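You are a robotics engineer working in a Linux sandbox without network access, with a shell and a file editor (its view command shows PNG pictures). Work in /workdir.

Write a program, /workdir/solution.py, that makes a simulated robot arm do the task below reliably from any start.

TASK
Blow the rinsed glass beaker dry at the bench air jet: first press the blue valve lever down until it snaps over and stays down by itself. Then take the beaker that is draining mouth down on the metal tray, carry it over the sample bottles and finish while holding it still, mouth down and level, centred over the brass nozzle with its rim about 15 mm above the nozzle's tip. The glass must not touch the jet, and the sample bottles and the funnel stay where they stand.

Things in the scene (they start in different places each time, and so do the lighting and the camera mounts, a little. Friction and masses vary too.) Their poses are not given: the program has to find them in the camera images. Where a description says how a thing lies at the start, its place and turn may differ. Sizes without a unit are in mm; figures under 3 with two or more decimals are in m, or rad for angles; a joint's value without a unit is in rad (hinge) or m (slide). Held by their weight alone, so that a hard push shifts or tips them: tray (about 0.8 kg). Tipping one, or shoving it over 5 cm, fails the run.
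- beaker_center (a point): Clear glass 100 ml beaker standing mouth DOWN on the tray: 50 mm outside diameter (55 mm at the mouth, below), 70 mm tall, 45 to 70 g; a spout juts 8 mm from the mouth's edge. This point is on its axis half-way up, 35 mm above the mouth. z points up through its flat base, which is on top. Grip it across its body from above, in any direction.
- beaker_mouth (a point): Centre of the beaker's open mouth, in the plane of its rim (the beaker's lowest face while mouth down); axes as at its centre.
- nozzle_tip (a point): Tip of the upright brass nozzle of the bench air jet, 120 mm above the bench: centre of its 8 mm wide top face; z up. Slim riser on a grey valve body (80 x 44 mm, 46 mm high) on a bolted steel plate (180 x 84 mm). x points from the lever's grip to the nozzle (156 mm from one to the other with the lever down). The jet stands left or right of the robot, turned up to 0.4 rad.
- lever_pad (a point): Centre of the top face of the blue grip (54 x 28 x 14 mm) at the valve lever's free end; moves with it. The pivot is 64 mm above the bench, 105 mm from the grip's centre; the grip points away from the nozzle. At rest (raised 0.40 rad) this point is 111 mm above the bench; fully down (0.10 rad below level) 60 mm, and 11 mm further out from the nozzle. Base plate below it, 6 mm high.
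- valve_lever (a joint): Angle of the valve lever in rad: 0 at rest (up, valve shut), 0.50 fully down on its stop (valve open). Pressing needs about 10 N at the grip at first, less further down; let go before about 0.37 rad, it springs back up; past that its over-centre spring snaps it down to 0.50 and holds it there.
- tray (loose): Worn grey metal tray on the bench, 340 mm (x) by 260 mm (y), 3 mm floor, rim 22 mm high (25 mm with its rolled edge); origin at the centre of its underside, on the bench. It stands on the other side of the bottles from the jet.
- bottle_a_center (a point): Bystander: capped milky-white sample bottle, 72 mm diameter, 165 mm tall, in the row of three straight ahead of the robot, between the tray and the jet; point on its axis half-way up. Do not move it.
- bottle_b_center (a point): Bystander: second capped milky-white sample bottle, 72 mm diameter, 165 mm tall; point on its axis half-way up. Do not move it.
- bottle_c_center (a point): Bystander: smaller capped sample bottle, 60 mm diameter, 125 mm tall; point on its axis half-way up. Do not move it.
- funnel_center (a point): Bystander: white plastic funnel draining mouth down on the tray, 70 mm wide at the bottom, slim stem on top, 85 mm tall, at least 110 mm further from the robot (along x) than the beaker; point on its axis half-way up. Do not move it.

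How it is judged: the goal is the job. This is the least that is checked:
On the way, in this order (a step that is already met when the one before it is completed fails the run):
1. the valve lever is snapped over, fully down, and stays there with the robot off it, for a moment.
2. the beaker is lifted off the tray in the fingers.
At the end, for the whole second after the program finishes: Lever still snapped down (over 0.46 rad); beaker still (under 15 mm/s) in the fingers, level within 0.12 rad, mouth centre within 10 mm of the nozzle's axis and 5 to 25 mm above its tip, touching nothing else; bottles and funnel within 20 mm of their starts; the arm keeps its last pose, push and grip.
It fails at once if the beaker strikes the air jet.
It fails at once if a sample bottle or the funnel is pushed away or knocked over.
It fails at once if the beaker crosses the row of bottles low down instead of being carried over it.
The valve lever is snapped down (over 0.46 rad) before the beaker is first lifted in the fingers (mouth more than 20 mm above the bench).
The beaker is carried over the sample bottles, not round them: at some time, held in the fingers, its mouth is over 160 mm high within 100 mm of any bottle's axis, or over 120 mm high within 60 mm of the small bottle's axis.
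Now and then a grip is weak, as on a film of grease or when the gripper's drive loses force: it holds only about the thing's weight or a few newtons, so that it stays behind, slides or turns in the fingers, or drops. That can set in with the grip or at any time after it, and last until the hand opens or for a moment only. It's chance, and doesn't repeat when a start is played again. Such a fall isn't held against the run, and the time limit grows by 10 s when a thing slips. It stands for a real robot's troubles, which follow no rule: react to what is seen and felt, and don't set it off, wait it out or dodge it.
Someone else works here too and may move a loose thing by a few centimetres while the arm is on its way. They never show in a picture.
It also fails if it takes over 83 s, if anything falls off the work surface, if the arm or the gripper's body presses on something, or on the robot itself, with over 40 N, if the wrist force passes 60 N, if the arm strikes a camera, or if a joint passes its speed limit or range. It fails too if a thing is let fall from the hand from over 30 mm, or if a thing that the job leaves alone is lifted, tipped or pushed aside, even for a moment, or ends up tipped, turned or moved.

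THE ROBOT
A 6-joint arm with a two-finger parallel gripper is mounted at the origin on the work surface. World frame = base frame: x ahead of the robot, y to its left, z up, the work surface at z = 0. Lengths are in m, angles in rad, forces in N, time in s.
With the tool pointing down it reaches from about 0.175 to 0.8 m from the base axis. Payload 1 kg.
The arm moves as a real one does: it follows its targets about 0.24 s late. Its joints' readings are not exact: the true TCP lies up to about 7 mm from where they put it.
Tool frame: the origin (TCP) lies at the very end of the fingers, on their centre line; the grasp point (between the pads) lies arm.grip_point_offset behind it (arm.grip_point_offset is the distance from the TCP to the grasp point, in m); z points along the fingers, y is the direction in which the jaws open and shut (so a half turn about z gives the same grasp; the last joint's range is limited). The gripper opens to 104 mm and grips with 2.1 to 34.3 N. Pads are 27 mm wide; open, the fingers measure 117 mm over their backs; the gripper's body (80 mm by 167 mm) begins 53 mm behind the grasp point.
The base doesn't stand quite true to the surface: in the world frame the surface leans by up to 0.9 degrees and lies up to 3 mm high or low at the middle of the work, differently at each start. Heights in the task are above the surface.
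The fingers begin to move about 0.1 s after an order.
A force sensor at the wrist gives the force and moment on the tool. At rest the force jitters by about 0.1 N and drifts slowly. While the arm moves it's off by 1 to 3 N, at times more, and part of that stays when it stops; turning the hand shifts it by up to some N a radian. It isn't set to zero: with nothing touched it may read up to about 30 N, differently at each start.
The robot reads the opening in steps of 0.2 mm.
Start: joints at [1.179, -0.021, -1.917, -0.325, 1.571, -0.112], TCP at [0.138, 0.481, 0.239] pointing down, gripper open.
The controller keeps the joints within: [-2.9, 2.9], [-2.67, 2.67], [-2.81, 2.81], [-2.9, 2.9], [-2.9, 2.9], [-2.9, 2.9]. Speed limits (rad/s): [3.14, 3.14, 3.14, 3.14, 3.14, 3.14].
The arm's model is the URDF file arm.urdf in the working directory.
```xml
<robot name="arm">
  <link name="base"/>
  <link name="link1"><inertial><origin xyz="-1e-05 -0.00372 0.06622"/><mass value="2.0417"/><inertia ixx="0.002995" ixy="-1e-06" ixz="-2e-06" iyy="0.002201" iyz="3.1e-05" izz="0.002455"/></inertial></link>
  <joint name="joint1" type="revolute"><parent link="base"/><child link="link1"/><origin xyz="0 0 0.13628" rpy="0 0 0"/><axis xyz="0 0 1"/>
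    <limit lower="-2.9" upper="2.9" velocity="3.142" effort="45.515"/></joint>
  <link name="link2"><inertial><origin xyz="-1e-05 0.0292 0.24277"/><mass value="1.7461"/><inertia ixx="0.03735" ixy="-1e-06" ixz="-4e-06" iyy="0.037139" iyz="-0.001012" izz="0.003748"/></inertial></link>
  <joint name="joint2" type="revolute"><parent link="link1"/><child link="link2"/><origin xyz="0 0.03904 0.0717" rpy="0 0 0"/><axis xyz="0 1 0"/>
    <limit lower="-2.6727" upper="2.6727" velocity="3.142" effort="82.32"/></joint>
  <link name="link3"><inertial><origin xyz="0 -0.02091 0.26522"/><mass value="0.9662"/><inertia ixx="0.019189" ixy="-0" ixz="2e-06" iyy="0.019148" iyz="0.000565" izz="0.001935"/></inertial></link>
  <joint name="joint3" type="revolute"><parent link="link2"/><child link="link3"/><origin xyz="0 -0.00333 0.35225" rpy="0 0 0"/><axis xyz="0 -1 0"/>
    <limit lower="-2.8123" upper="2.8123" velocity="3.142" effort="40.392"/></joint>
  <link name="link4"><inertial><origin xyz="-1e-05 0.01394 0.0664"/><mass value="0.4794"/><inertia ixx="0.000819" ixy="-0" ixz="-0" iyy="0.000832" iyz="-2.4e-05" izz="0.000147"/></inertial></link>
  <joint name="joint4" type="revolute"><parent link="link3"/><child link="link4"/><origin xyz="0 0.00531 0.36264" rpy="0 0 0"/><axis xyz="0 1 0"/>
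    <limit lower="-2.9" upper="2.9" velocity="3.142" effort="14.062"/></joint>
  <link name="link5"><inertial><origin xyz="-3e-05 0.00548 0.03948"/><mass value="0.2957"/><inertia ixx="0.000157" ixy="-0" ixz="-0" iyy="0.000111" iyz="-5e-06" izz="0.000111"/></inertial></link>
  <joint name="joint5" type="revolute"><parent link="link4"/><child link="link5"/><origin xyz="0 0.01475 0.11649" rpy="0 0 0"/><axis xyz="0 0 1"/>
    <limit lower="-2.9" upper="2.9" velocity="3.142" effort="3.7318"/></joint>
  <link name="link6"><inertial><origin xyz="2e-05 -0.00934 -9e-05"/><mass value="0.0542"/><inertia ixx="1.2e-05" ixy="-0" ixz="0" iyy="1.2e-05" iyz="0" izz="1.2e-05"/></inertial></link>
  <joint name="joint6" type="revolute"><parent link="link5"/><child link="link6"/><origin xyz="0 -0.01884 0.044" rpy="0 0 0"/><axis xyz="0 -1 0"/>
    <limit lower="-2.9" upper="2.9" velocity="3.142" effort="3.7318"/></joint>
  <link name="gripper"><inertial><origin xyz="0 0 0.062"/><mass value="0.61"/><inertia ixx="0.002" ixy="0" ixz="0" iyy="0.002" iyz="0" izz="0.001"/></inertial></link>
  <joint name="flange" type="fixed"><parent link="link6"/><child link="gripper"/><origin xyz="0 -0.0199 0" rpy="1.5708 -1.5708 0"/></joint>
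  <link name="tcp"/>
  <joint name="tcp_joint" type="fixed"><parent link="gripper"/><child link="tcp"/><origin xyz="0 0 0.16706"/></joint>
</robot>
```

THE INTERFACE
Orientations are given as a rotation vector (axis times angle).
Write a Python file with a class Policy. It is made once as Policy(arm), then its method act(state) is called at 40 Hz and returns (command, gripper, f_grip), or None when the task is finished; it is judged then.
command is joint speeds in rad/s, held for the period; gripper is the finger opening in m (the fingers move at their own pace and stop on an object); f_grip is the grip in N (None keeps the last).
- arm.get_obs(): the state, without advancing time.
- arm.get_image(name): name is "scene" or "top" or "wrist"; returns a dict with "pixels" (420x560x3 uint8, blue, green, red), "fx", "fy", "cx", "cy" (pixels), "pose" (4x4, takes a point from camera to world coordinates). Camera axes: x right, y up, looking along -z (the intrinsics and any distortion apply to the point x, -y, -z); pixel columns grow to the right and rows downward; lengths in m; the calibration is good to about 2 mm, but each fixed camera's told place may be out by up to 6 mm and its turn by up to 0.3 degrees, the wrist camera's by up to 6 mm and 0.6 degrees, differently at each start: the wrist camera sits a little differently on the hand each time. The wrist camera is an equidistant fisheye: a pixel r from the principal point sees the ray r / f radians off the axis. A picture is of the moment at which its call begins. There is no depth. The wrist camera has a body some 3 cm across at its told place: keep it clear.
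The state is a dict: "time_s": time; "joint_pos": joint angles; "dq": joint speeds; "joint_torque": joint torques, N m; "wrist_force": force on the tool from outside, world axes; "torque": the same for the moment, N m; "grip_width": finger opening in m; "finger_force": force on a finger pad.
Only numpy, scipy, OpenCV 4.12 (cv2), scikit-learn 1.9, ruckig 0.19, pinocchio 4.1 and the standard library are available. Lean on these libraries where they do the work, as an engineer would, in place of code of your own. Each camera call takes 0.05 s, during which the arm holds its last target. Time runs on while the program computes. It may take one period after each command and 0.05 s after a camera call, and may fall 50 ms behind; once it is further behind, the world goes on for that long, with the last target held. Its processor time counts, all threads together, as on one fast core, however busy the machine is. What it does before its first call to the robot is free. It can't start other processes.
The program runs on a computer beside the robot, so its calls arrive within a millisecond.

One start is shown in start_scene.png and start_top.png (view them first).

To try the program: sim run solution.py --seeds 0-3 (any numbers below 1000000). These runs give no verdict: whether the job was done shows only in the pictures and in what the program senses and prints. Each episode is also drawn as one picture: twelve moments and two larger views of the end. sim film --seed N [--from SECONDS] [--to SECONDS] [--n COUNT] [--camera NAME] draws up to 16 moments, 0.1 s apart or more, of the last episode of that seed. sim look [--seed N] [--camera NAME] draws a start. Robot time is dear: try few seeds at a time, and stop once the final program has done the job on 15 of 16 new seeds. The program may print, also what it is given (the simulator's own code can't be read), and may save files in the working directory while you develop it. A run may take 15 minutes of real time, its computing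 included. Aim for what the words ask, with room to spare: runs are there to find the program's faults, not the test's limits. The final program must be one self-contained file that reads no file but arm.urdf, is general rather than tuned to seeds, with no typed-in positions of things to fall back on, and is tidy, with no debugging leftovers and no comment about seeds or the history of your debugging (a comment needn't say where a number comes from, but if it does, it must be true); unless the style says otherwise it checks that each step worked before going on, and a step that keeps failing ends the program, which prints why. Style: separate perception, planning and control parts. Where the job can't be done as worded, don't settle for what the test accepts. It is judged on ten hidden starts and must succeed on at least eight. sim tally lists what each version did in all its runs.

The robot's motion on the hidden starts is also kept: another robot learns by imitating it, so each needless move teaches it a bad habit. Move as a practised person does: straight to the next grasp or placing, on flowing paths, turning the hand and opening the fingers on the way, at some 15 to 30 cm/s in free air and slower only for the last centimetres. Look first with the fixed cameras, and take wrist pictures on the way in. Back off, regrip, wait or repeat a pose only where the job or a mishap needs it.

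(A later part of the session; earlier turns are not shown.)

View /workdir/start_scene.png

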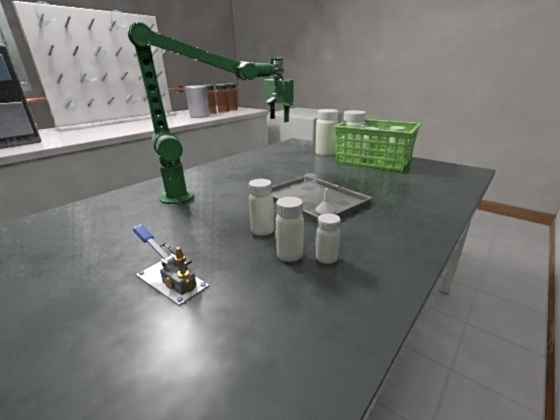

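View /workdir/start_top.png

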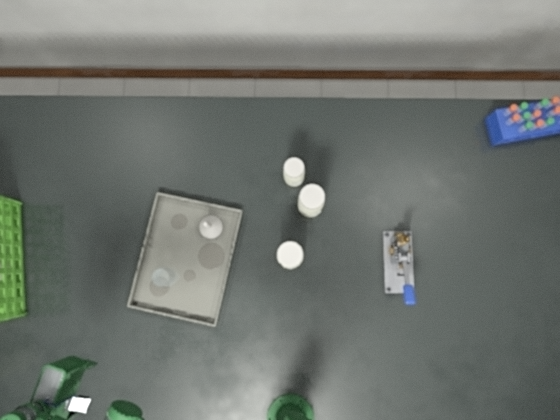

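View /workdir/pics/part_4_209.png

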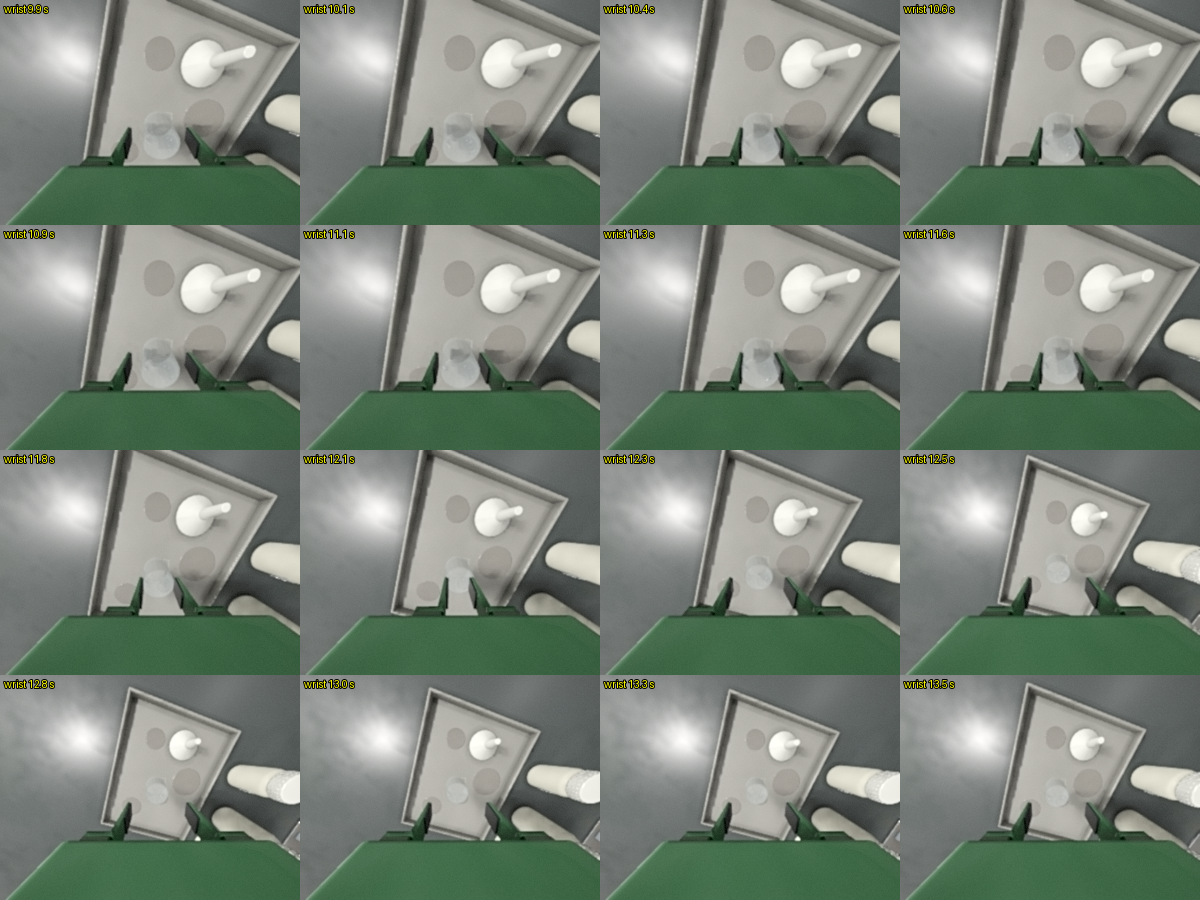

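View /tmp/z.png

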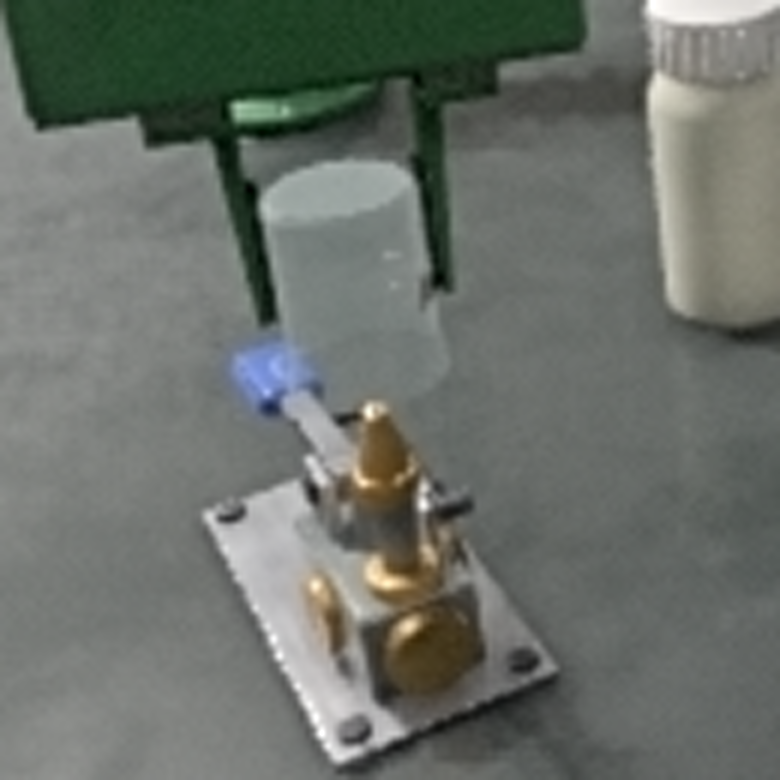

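```bash
cd /workdir && sim run solution.py --seeds 210-215 | grep -v drawn; sim tally | tail -1; ls pics | grep -E "_2[01][0-9]\.png"
```

```text
seed 210: ran (33.6 s, 0.85 s of it while the program computed)
  peaks (forces smoothed over 0.04 s; joint_speed as a share of its limit): {'wrist_N': 10.72, 'joint_speed': 0.57}
  printed:
    9.4 s: the beaker is not in sight; looking for the beaker.
    12.8 s: the beaker is not in sight; looking for the beaker.
    21.2 s: the beaker is not in sight; looking for the beaker.
    24.1 s: the beaker is not in sight; looking for the beaker.
    Stopped: the beaker cannot be found.
seed 211: ran (13.67 s)
  peaks (forces smoothed over 0.04 s; joint_speed as a share of its limit): {'wrist_N': 10.37, 'joint_speed': 0.21}
seed 212: ran (16.8 s, 0.1 s of it while the program computed)
  peaks (forces smoothed over 0.04 s; joint_speed as a share of its limit): {'wrist_N': 10.33, 'joint_speed': 0.28}
seed 213: ran (15.17 s, 0.1 s of it while the program computed)
  peaks (forces smoothed over 0.04 s; joint_speed as a share of its limit): {'wrist_N': 10.45, 'joint_speed': 0.26}
seed 214: ran (13.17 s)
  peaks (forces smoothed over 0.04 s; joint_speed as a share of its limit): {'wrist_N': 11.02, 'joint_speed': 0.21}
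seed 215: ran (15.67 s, 0.05 s of it while the program computed)
  peaks (forces smoothed over 0.04 s; joint_speed as a share of its limit): {'wrist_N': 11.23, 'joint_speed': 0.24}
  printed:
    9.8 s: the grip on the beaker is weak; setting it down to grip it again.
6 run
version 13, solution.py as it stands: 16 runs, on seeds 200-215; peak wrist force 12 N, highest fall 0 mm, largest shift of a thing to be left alone 0 mm
film_63_200.png
film_63_201.png
film_63_202.png
film_63_203.png
film_69_204.png
film_69_205.png
film_69_206.png
film_69_207.png
film_69_208.png
film_69_209.png
film_75_210.png
film_75_211.png
film_75_212.png
film_75_213.png
film_75_214.png
film_75_215.png
part_3_201.png
part_4_209.png
```

View /workdir/pics/film_75_210.png

```bash
cd /workdir && sim film --seed 210 --from 7.5 --to 14 --n 16 --camera wrist; python3 - <<'E'
import cv2,numpy as np,glob
t=[]
for s in range(200,216):
    im=cv2.imread(glob.glob(f'pics/film_*_{s}.png')[0])[845:1025,230:410]
    im=cv2.resize(im,(320,320),interpolation=cv2.INTER_CUBIC); cv2.putText(im,str(s),(5,20),0,.7,(0,255,255),2); t.append(im)
cv2.imwrite('/tmp/ends.png',np.vstack([np.hstack(t[i:i+4]) for i in range(0,16,4)]))
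E
```

View /tmp/ends.png

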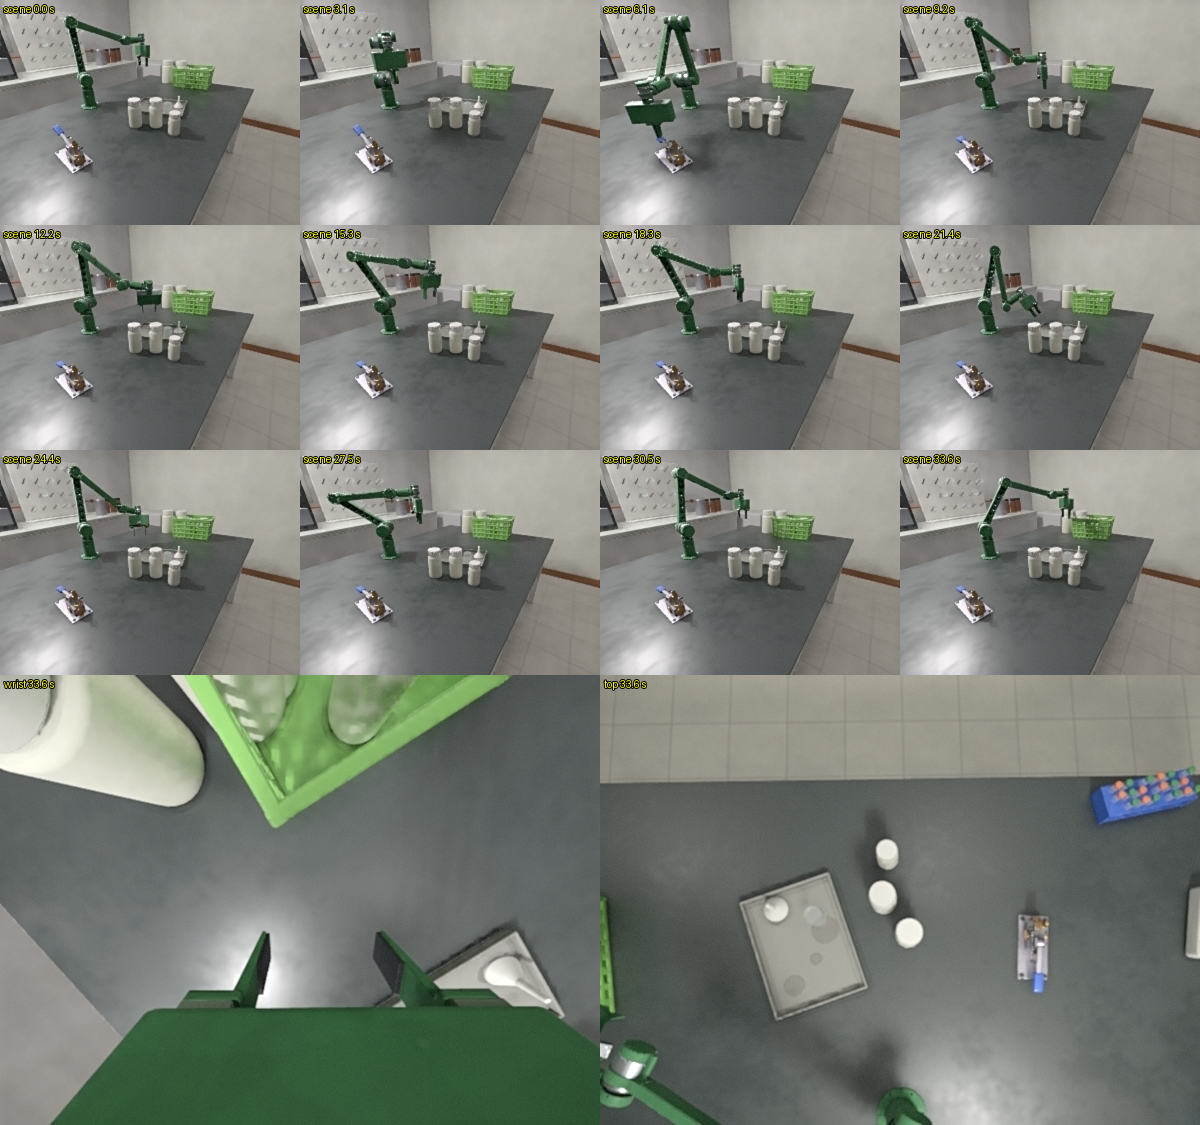

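```text
picture: /workdir/pics/part_5_210.png
```

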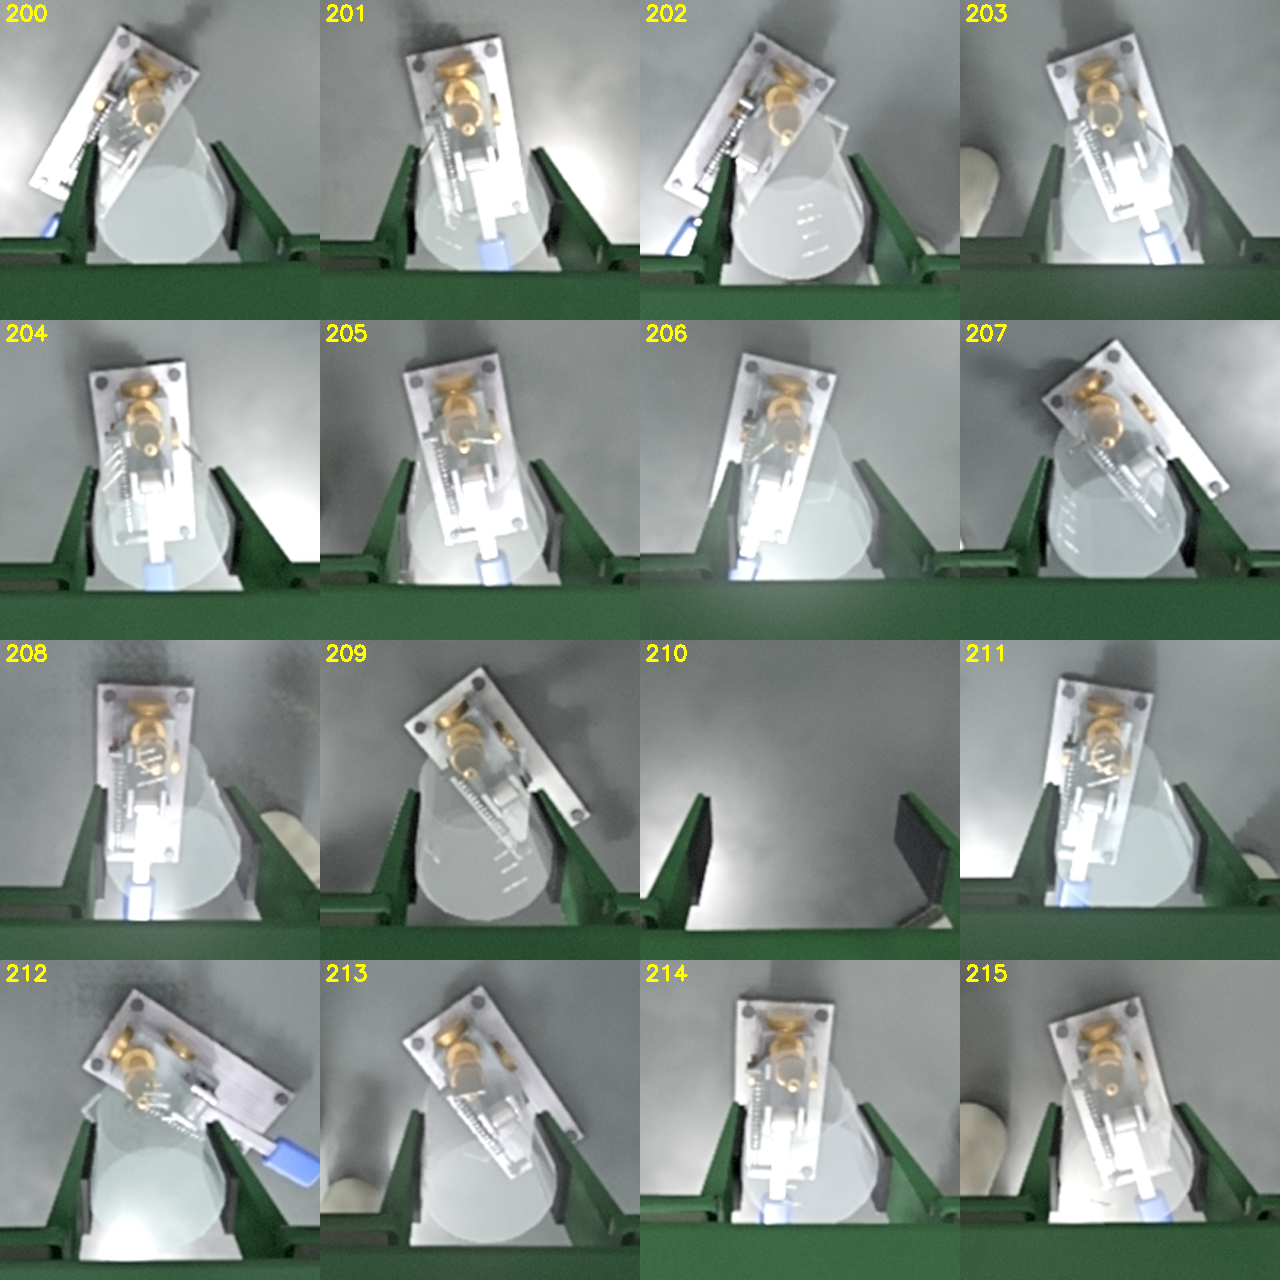

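```bash
cd /workdir && sim look --seed 210 --camera top; ls dev data | head -80; cat dev/lib.py
```

View /workdir/pics/part_5_210.png

```text
picture: /workdir/pics/look_69.png
data:
d_1108.pkl
d_1665.pkl
d_2240.pkl
d_2384.pkl
d_2513.pkl
d_3919.pkl
l_1108.pkl
m_1446.pkl
m_2240.pkl
p1_0.339.pkl
p1_0.537.pkl
r_0560.pkl
r_1108.pkl
r_1127.pkl
r_1205.pkl
r_1342.pkl
r_1608.pkl
r_1626.pkl
r_1665.pkl
r_1688.pkl
r_1750.pkl
r_1840.pkl
r_1995.pkl
r_1998.pkl
r_2024.pkl
r_2309.pkl
r_2384.pkl
r_2473.pkl
r_2513.pkl
r_3792.pkl
r_3919.pkl
start_0.pkl
start_1.pkl
start_10.pkl
start_11.pkl
start_12.pkl
start_13.pkl
start_2.pkl
start_3.pkl
start_4.pkl
start_5.pkl
start_6.pkl
start_7.pkl
start_8.pkl
start_9.pkl
t_0634.pkl
t_2273.pkl

dev:
an1.py
an2.py
an3.py
an4.py
base.py
build.sh
drop.py
lib.py
ortho.py
p_drop.py
p_head.py
p_job.py
p_perc.py
p_plan.py
p_rec.py
p_touch.py
probe0.py
probe1.py
rec.py
t_h.py
t_j.py
t_look.py
t_plan.py
t_r.py
t_s.py
t_top.py
t_w.py
tmp.py
touch.py
import pickle,time,glob,sys,os
exec(open('/workdir/solution.py').read())
sys.path.insert(0,'/workdir/dev'); from an1 import plot
np.set_printoptions(precision=1,suppress=True,linewidth=200,legacy='1.25')
K=Kinematics()
def load(n): return pickle.load(open(f'/workdir/data/{n}.pkl','rb'))
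def V(m): return View(m['img'],m['pose'],m['cam']=='wrist')
def sheet(ims,fn,n=4,s=.8):
    ims=list(ims); ims+=[ims[0]*0]*(-len(ims)%n)
    cv2.imwrite(fn,cv2.resize(np.vstack([np.hstack(ims[i:i+n]) for i in range(0,len(ims),n)]),None,fx=s,fy=s,interpolation=cv2.INTER_AREA))
def lab(p,t):
    p=p.copy(); cv2.putText(p,t,(4,16),0,.55,(0,0,255),2); return p
def curves(d,fn='/tmp/p.png'):
    log=d['log']; t=np.array([l[0]['time_s'] for l in log]); P=np.array([K.pose(l[0]['joint_pos']) for l in log]); F=np.array([l[0]['wrist_force'] for l in log])
    v=np.gradient(P[:,:3],t,axis=0)
    plot([('z',np.c_[P[:,2],[l[1][2] for l in log]]),('v',np.c_[v,np.linalg.norm(v,axis=1)]),('yaw pitch',P[:,3:]),('F',F-F[0]),('w',[l[0]['grip_width'] for l in log]),('ff',[l[0]['finger_force'] for l in log]),('cpu',[l[3] for l in log])],t,fn,H=170)
```

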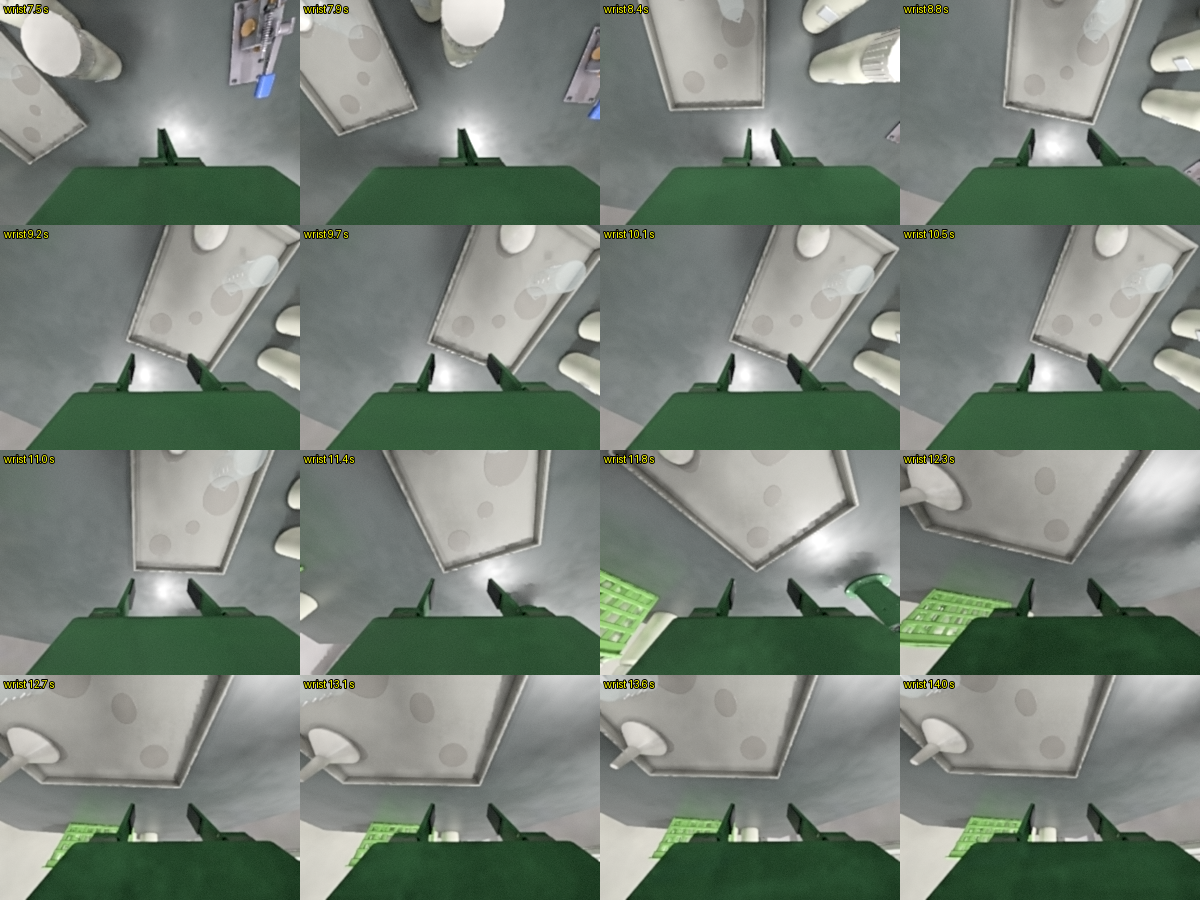

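```bash
cd /workdir && cat dev/t_look.py; ls pics | head -20; ls pics | wc -l; ls /tmp/*.pkl /tmp/look* 2>/dev/null | head
```

View /workdir/pics/look_69.png

```text
exec(open('dev/lib.py').read())
c=pickle.load(open('data/start_3.pkl','rb'))['top']; o=[]
for f in sorted(glob.glob('looks/*.png')):
    c['pixels']=cv2.imread(f); v=View(c,c['pose'],False); im=v.pixels.copy()
    def dr(P,c): cv2.polylines(im,[v.project(P).round().astype(np.int32)],True,c,1)
    try:
        m=BenchMap(v); jet=m.find_jet(); tray=m.find_tray(); B=m.find_bottles(tray,jet); b,F=find_on_tray(v,tray); C=circle(np.linspace(0,6.28,30))
        for p in B+F[:1]: dr(C*p.radius+[p.x,p.y,p.height if p in B else 0],(0,0,255))
        dr(C*.04+b[:3]+[0,0,.04],(255,0,0)); dr(np.array([jet.tip,jet.pad(0)]),(0,255,0))
        dr(carry(frame(tray),np.array([[1,1,1],[1,-1,1],[-1,-1,1],[-1,1,1]])*[.17,.13,.025]),(0,255,255))
    except StepFailed as e: print(f,e)
    o.append(lab(im[105:345,95:475],f[6:9]))
sheet(o[:30],'/tmp/m.png',5,1);sheet(o[30:],'/tmp/m2.png',5,1)
film_16_0.png
film_16_1.png
film_18_2.png
film_18_3.png
film_26_10.png
film_26_11.png
film_26_4.png
film_26_5.png
film_26_6.png
film_26_7.png
film_26_8.png
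film_26_9.png
film_38_12.png
film_38_13.png
film_38_14.png
film_38_15.png
film_38_16.png
film_38_17.png
film_39_15.png
film_43_12.png
62
```

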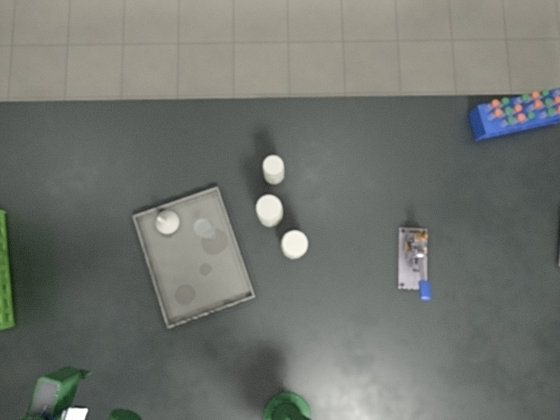

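```bash
cd /workdir && cp pics/look_69.png looks/210.png && ls looks | head -3 && for s in $(seq 160 199); do p=$(sim look --seed $s --camera top | awk '{print $2}'); mv $p looks/$s.png; done; ls looks | wc -l
cat > dev/t_pair.py <<'E'
exec(open('dev/lib.py').read())
def scores(view,tray):
    grid = square_grid(TRAY_HALF[0], 0.004)
    offsets = grid[np.all(np.abs(grid[:, :2]) < TRAY_HALF - 0.028, 1)] @ frame(tray)[:3, :3].T
    centre = np.r_[tray[:2], TRAY_FLOOR]; places = centre + offsets
    spokes = circle(np.arange(16) * np.pi / 8)
    ring = places[:, None] + FUNNEL_RADIUS * spokes
    inner, outer = (view.sample(view.brightness, ring + side * 0.005 * spokes) for side in (-1, 1))
    f1=np.tanh((inner - outer) / 0.1).mean(1); f2=edge_scores(view, view.glass, ring, spokes, 0.005)
    b = beaker_scores(view, view.glass, frame([*centre, 0, 0]), offsets, 0.005)
    return places,f1,f2,b
c=pickle.load(open('data/start_3.pkl','rb'))['top']; R={}
for f in sorted(glob.glob('looks/*.png')):
    c['pixels']=cv2.imread(f); v=View(c,c['pose'],False)
    m=BenchMap(v); tray=m.find_tray(); b,F=find_on_tray(v,tray); P,f1,f2,bs=scores(v,tray)
    fs=f1+f2; fu=P[fs.argmax()]; far=np.linalg.norm(P-fu,axis=1)>.055
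    be=P[far][bs[far].argmax()]; rest=far&(np.linalg.norm(P-be,axis=1)>.04)
    print(f[6:9],'dFunnel %3.0f dBeaker %3.0f'%(1e3*np.hypot(fu[0]-F[0].x,fu[1]-F[0].y),1e3*np.linalg.norm(be-b[:3])),'dx %4.0f dist %4.0f'%(1e3*(fu-be)[0],1e3*np.linalg.norm(fu-be)),'F %.2f rival %.2f | B %.2f rival %.2f  B@funnel %.2f'%(fs.max(),fs[far].max(),bs[far].max(),bs[rest].max(),bs[~far].max()))
E
python3 dev/t_pair.py
```

```text
100.png
101.png
102.png
101
100 dFunnel   0 dBeaker   0 dx  122 dist  130 F 1.98 rival 1.10 | B 0.77 rival 0.44  B@funnel 0.55
101 dFunnel   0 dBeaker   0 dx  144 dist  168 F 1.99 rival 1.46 | B 0.77 rival 0.49  B@funnel 0.60
102 dFunnel   0 dBeaker   0 dx  170 dist  171 F 1.98 rival 1.31 | B 0.79 rival 0.46  B@funnel 0.64
103 dFunnel   0 dBeaker   0 dx  165 dist  165 F 1.97 rival 1.18 | B 0.73 rival 0.43  B@funnel 0.53
104 dFunnel   0 dBeaker   0 dx  187 dist  199 F 1.99 rival 1.00 | B 0.73 rival 0.45  B@funnel 0.53
105 dFunnel   0 dBeaker   0 dx  155 dist  161 F 1.97 rival 1.47 | B 0.78 rival 0.52  B@funnel 0.55
106 dFunnel   0 dBeaker   0 dx  114 dist  115 F 1.99 rival 1.12 | B 0.72 rival 0.53  B@funnel 0.54
107 dFunnel   0 dBeaker   0 dx  199 dist  201 F 1.94 rival 1.12 | B 0.61 rival 0.43  B@funnel 0.59
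108 dFunnel   0 dBeaker   0 dx  127 dist  157 F 1.97 rival 1.34 | B 0.81 rival 0.48  B@funnel 0.66
109 dFunnel   0 dBeaker   0 dx  153 dist  158 F 1.99 rival 1.22 | B 0.77 rival 0.45  B@funnel 0.53
110 dFunnel   0 dBeaker   0 dx  136 dist  152 F 1.99 rival 1.43 | B 0.78 rival 0.48  B@funnel 0.54
111 dFunnel   0 dBeaker   0 dx  169 dist  171 F 1.99 rival 1.53 | B 0.77 rival 0.46  B@funnel 0.54
112 dFunnel   0 dBeaker   0 dx  169 dist  232 F 1.99 rival 1.29 | B 0.67 rival 0.46  B@funnel 0.51
113 dFunnel   0 dBeaker   0 dx  208 dist  216 F 1.99 rival 1.18 | B 0.69 rival 0.43  B@funnel 0.55
114 dFunnel   0 dBeaker   0 dx  147 dist  154 F 1.99 rival 1.10 | B 0.60 rival 0.49  B@funnel 0.57
115 dFunnel   0 dBeaker   0 dx  195 dist  223 F 1.98 rival 1.24 | B 0.79 rival 0.52  B@funnel 0.55
116 dFunnel   0 dBeaker   0 dx   81 dist  111 F 1.94 rival 1.08 | B 0.72 rival 0.49  B@funnel 0.53
117 dFunnel   0 dBeaker   0 dx  136 dist  137 F 1.99 rival 1.55 | B 0.72 rival 0.55  B@funnel 0.58
118 dFunnel   0 dBeaker   0 dx  111 dist  113 F 1.98 rival 1.37 | B 0.79 rival 0.49  B@funnel 0.56
119 dFunnel   0 dBeaker   0 dx  185 dist  188 F 1.92 rival 1.11 | B 0.72 rival 0.42  B@funnel 0.53
120 dFunnel   0 dBeaker   0 dx   98 dist  108 F 1.87 rival 1.08 | B 0.71 rival 0.41  B@funnel 0.48
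121 dFunnel   0 dBeaker   0 dx  100 dist  101 F 1.99 rival 1.24 | B 0.73 rival 0.46  B@funnel 0.69
122 dFunnel   0 dBeaker   0 dx  215 dist  238 F 1.99 rival 1.02 | B 0.65 rival 0.42  B@funnel 0.56
123 dFunnel   0 dBeaker   0 dx  135 dist  156 F 1.99 rival 1.03 | B 0.73 rival 0.59  B@funnel 0.54
124 dFunnel   0 dBeaker   0 dx  111 dist  134 F 1.99 rival 1.30 | B 0.79 rival 0.40  B@funnel 0.56
125 dFunnel   0 dBeaker   0 dx  142 dist  158 F 1.97 rival 1.39 | B 0.78 rival 0.33  B@funnel 0.55
126 dFunnel   0 dBeaker   0 dx  150 dist  184 F 1.96 rival 1.21 | B 0.72 rival 0.43  B@funnel 0.56
127 dFunnel   0 dBeaker   0 dx   99 dist  108 F 1.99 rival 1.02 | B 0.80 rival 0.54  B@funnel 0.64
128 dFunnel   0 dBeaker   0 dx   72 dist   94 F 1.99 rival 1.26 | B 0.72 rival 0.49  B@funnel 0.53
129 dFunnel   0 dBeaker   0 dx  149 dist  160 F 1.99 rival 1.67 | B 0.77 rival 0.50  B@funnel 0.54
130 dFunnel   0 dBeaker   0 dx  222 dist  224 F 1.98 rival 1.59 | B 0.74 rival 0.41  B@funnel 0.58
131 dFunnel   0 dBeaker   0 dx  208 dist  212 F 1.98 rival 1.32 | B 0.75 rival 0.38  B@funnel 0.55
132 dFunnel   0 dBeaker   0 dx  112 dist  113 F 1.98 rival 1.24 | B 0.75 rival 0.43  B@funnel 0.59
133 dFunnel   0 dBeaker   0 dx  148 dist  161 F 1.99 rival 1.60 | B 0.82 rival 0.45  B@funnel 0.51
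134 dFunnel   0 dBeaker   0 dx  178 dist  178 F 1.97 rival 1.45 | B 0.81 rival 0.47  B@funnel 0.56
135 dFunnel   0 dBeaker   0 dx  156 dist  156 F 2.00 rival 1.37 | B 0.75 rival 0.50  B@funnel 0.58
136 dFunnel   0 dBeaker   0 dx  178 dist  190 F 1.98 rival 1.08 | B 0.73 rival 0.45  B@funnel 0.53
137 dFunnel   0 dBeaker   0 dx  164 dist  165 F 1.99 rival 1.07 | B 0.78 rival 0.52  B@funnel 0.63
138 dFunnel   0 dBeaker   0 dx  197 dist  205 F 1.95 rival 1.05 | B 0.70 rival 0.47  B@funnel 0.56
139 dFunnel   0 dBeaker   0 dx  158 dist  164 F 1.99 rival 1.20 | B 0.79 rival 0.46  B@funnel 0.52
140 dFunnel   0 dBeaker   0 dx  177 dist  177 F 1.96 rival 1.37 | B 0.82 rival 0.42  B@funnel 0.56
141 dFunnel   0 dBeaker   0 dx  144 dist  163 F 1.98 rival 1.34 | B 0.84 rival 0.47  B@funnel 0.60
142 dFunnel   0 dBeaker   0 dx  142 dist  148 F 1.98 rival 1.51 | B 0.75 rival 0.46  B@funnel 0.55
143 dFunnel   0 dBeaker   0 dx  100 dist  103 F 1.99 rival 1.27 | B 0.76 rival 0.44  B@funnel 0.50
144 dFunnel   0 dBeaker   0 dx   95 dist  116 F 1.94 rival 1.21 | B 0.75 rival 0.47  B@funnel 0.51
145 dFunnel   0 dBeaker   0 dx  114 dist  149 F 1.91 rival 1.23 | B 0.76 rival 0.52  B@funnel 0.57
146 dFunnel   0 dBeaker   0 dx  157 dist  173 F 1.96 rival 1.04 | B 0.64 rival 0.42  B@funnel 0.54
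147 dFunnel   0 dBeaker   0 dx   63 dist  123 F 1.90 rival 1.31 | B 0.76 rival 0.52  B@funnel 0.55
148 dFunnel   0 dBeaker   0 dx  173 dist  199 F 2.00 rival 1.58 | B 0.82 rival 0.52  B@funnel 0.58
149 dFunnel   0 dBeaker   0 dx  175 dist  177 F 2.00 rival 1.25 | B 0.84 rival 0.53  B@funnel 0.56
150 dFunnel   0 dBeaker   0 dx  225 dist  245 F 1.98 rival 1.24 | B 0.61 rival 0.49  B@funnel 0.53
151 dFunnel   0 dBeaker   0 dx  182 dist  200 F 1.98 rival 1.15 | B 0.75 rival 0.40  B@funnel 0.53
152 dFunnel   0 dBeaker   0 dx  106 dist  110 F 2.00 rival 1.52 | B 0.81 rival 0.49  B@funnel 0.59
153 dFunnel   0 dBeaker   0 dx  167 dist  176 F 1.85 rival 1.11 | B 0.71 rival 0.51  B@funnel 0.54
154 dFunnel   0 dBeaker   0 dx  179 dist  185 F 1.99 rival 1.49 | B 0.78 rival 0.44  B@funnel 0.55
155 dFunnel   0 dBeaker   0 dx  111 dist  112 F 1.96 rival 1.51 | B 0.84 rival 0.47  B@funnel 0.58
156 dFunnel   0 dBeaker   0 dx   72 dist   93 F 1.99 rival 1.29 | B 0.71 rival 0.53  B@funnel 0.60
157 dFunnel   0 dBeaker   0 dx  100 dist  151 F 1.98 rival 1.11 | B 0.64 rival 0.44  B@funnel 0.60
158 dFunnel   0 dBeaker   0 dx   93 dist  122 F 1.98 rival 1.19 | B 0.74 rival 0.52  B@funnel 0.59
159 dFunnel   0 dBeaker   0 dx  179 dist  214 F 1.99 rival 1.29 | B 0.78 rival 0.46  B@funnel 0.54
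160 dFunnel   0 dBeaker   0 dx  170 dist  201 F 1.94 rival 0.99 | B 0.64 rival 0.47  B@funnel 0.48
161 dFunnel   0 dBeaker   0 dx  117 dist  125 F 1.99 rival 1.43 | B 0.77 rival 0.42  B@funnel 0.56
162 dFunnel   0 dBeaker   0 dx  116 dist  157 F 1.98 rival 1.62 | B 0.75 rival 0.40  B@funnel 0.60
163 dFunnel   0 dBeaker   0 dx  104 dist  123 F 1.99 rival 1.47 | B 0.85 rival 0.48  B@funnel 0.58
164 dFunnel   0 dBeaker   0 dx  199 dist  204 F 1.97 rival 1.41 | B 0.77 rival 0.45  B@funnel 0.51
165 dFunnel   0 dBeaker   0 dx  180 dist  180 F 1.98 rival 1.06 | B 0.73 rival 0.32  B@funnel 0.50
166 dFunnel   0 dBeaker   0 dx  172 dist  174 F 1.99 rival 1.32 | B 0.81 rival 0.57  B@funnel 0.61
167 dFunnel   0 dBeaker   0 dx  168 dist  171 F 1.99 rival 1.71 | B 0.85 rival 0.46  B@funnel 0.57
168 dFunnel   0 dBeaker   0 dx  101 dist  116 F 1.98 rival 1.60 | B 0.78 rival 0.46  B@funnel 0.55
169 dFunnel   0 dBeaker   0 dx  144 dist  148 F 1.99 rival 1.32 | B 0.74 rival 0.47  B@funnel 0.63
170 dFunnel   0 dBeaker   0 dx  195 dist  195 F 1.96 rival 1.38 | B 0.80 rival 0.54  B@funnel 0.54
171 dFunnel   0 dBeaker   0 dx  107 dist  107 F 1.92 rival 0.99 | B 0.66 rival 0.46  B@funnel 0.56
172 dFunnel   0 dBeaker   0 dx  108 dist  108 F 1.98 rival 1.05 | B 0.67 rival 0.44  B@funnel 0.54
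173 dFunnel   0 dBeaker   0 dx   93 dist  111 F 1.98 rival 1.35 | B 0.72 rival 0.46  B@funnel 0.62
174 dFunnel   0 dBeaker   0 dx  175 dist  201 F 1.98 rival 1.71 | B 0.81 rival 0.52  B@funnel 0.55
175 dFunnel   0 dBeaker   0 dx  178 dist  180 F 1.99 rival 1.28 | B 0.80 rival 0.42  B@funnel 0.57
176 dFunnel   0 dBeaker   0 dx  186 dist  189 F 1.95 rival 1.60 | B 0.85 rival 0.44  B@funnel 0.53
177 dFunnel   0 dBeaker   0 dx  124 dist  128 F 1.95 rival 1.27 | B 0.76 rival 0.41  B@funnel 0.52
178 dFunnel   0 dBeaker   0 dx   44 dist  128 F 1.99 rival 1.34 | B 0.85 rival 0.52  B@funnel 0.52
179 dFunnel   0 dBeaker   0 dx  147 dist  148 F 1.97 rival 1.10 | B 0.78 rival 0.50  B@funnel 0.62
180 dFunnel   0 dBeaker   0 dx  213 dist  216 F 1.99 rival 1.43 | B 0.75 rival 0.45  B@funnel 0.54
181 dFunnel   0 dBeaker   0 dx  136 dist  147 F 1.99 rival 1.53 | B 0.68 rival 0.47  B@funnel 0.53
182 dFunnel   0 dBeaker   0 dx   99 dist  104 F 1.98 rival 0.99 | B 0.76 rival 0.42  B@funnel 0.64
183 dFunnel   0 dBeaker   0 dx   89 dist   96 F 1.97 rival 1.22 | B 0.79 rival 0.46  B@funnel 0.59
184 dFunnel   0 dBeaker   0 dx  212 dist  214 F 1.98 rival 1.01 | B 0.73 rival 0.44  B@funnel 0.55
185 dFunnel   0 dBeaker   0 dx  103 dist  119 F 1.99 rival 1.21 | B 0.75 rival 0.53  B@funnel 0.58
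186 dFunnel   0 dBeaker   0 dx  180 dist  185 F 1.98 rival 1.14 | B 0.81 rival 0.46  B@funnel 0.59
187 dFunnel   0 dBeaker   0 dx  137 dist  137 F 1.99 rival 1.36 | B 0.74 rival 0.50  B@funnel 0.48
188 dFunnel   0 dBeaker   0 dx  196 dist  200 F 1.89 rival 1.05 | B 0.77 rival 0.42  B@funnel 0.55
189 dFunnel   0 dBeaker   0 dx  225 dist  233 F 1.99 rival 1.41 | B 0.84 rival 0.44  B@funnel 0.63
190 dFunnel   0 dBeaker   0 dx  116 dist  148 F 1.98 rival 1.27 | B 0.70 rival 0.50  B@funnel 0.49
191 dFunnel   0 dBeaker   0 dx  130 dist  132 F 1.99 rival 1.41 | B 0.77 rival 0.49  B@funnel 0.49
192 dFunnel   0 dBeaker   0 dx  108 dist  134 F 1.97 rival 1.55 | B 0.80 rival 0.47  B@funnel 0.51
193 dFunnel   0 dBeaker   0 dx  111 dist  124 F 1.98 rival 1.39 | B 0.72 rival 0.49  B@funnel 0.54
194 dFunnel   0 dBeaker   0 dx  133 dist  156 F 1.97 rival 1.16 | B 0.77 rival 0.47  B@funnel 0.55
195 dFunnel   0 dBeaker   0 dx  221 dist  222 F 1.96 rival 1.05 | B 0.58 rival 0.47  B@funnel 0.57
196 dFunnel   0 dBeaker   0 dx  155 dist  157 F 1.99 rival 1.02 | B 0.72 rival 0.41  B@funnel 0.63
197 dFunnel   0 dBeaker   0 dx  173 dist  174 F 1.95 rival 1.13 | B 0.50 rival 0.47  B@funnel 0.57
198 dFunnel   0 dBeaker   0 dx  107 dist  110 F 1.99 rival 1.15 | B 0.75 rival 0.43  B@funnel 0.53
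199 dFunnel   0 dBeaker   0 dx   97 dist  100 F 1.90 rival 0.98 | B 0.63 rival 0.40  B@funnel 0.52
210 dFunnel   0 dBeaker 244 dx   20 dist  126 F 1.99 rival 1.33 | B 0.76 rival 0.50  B@funnel 0.54
```

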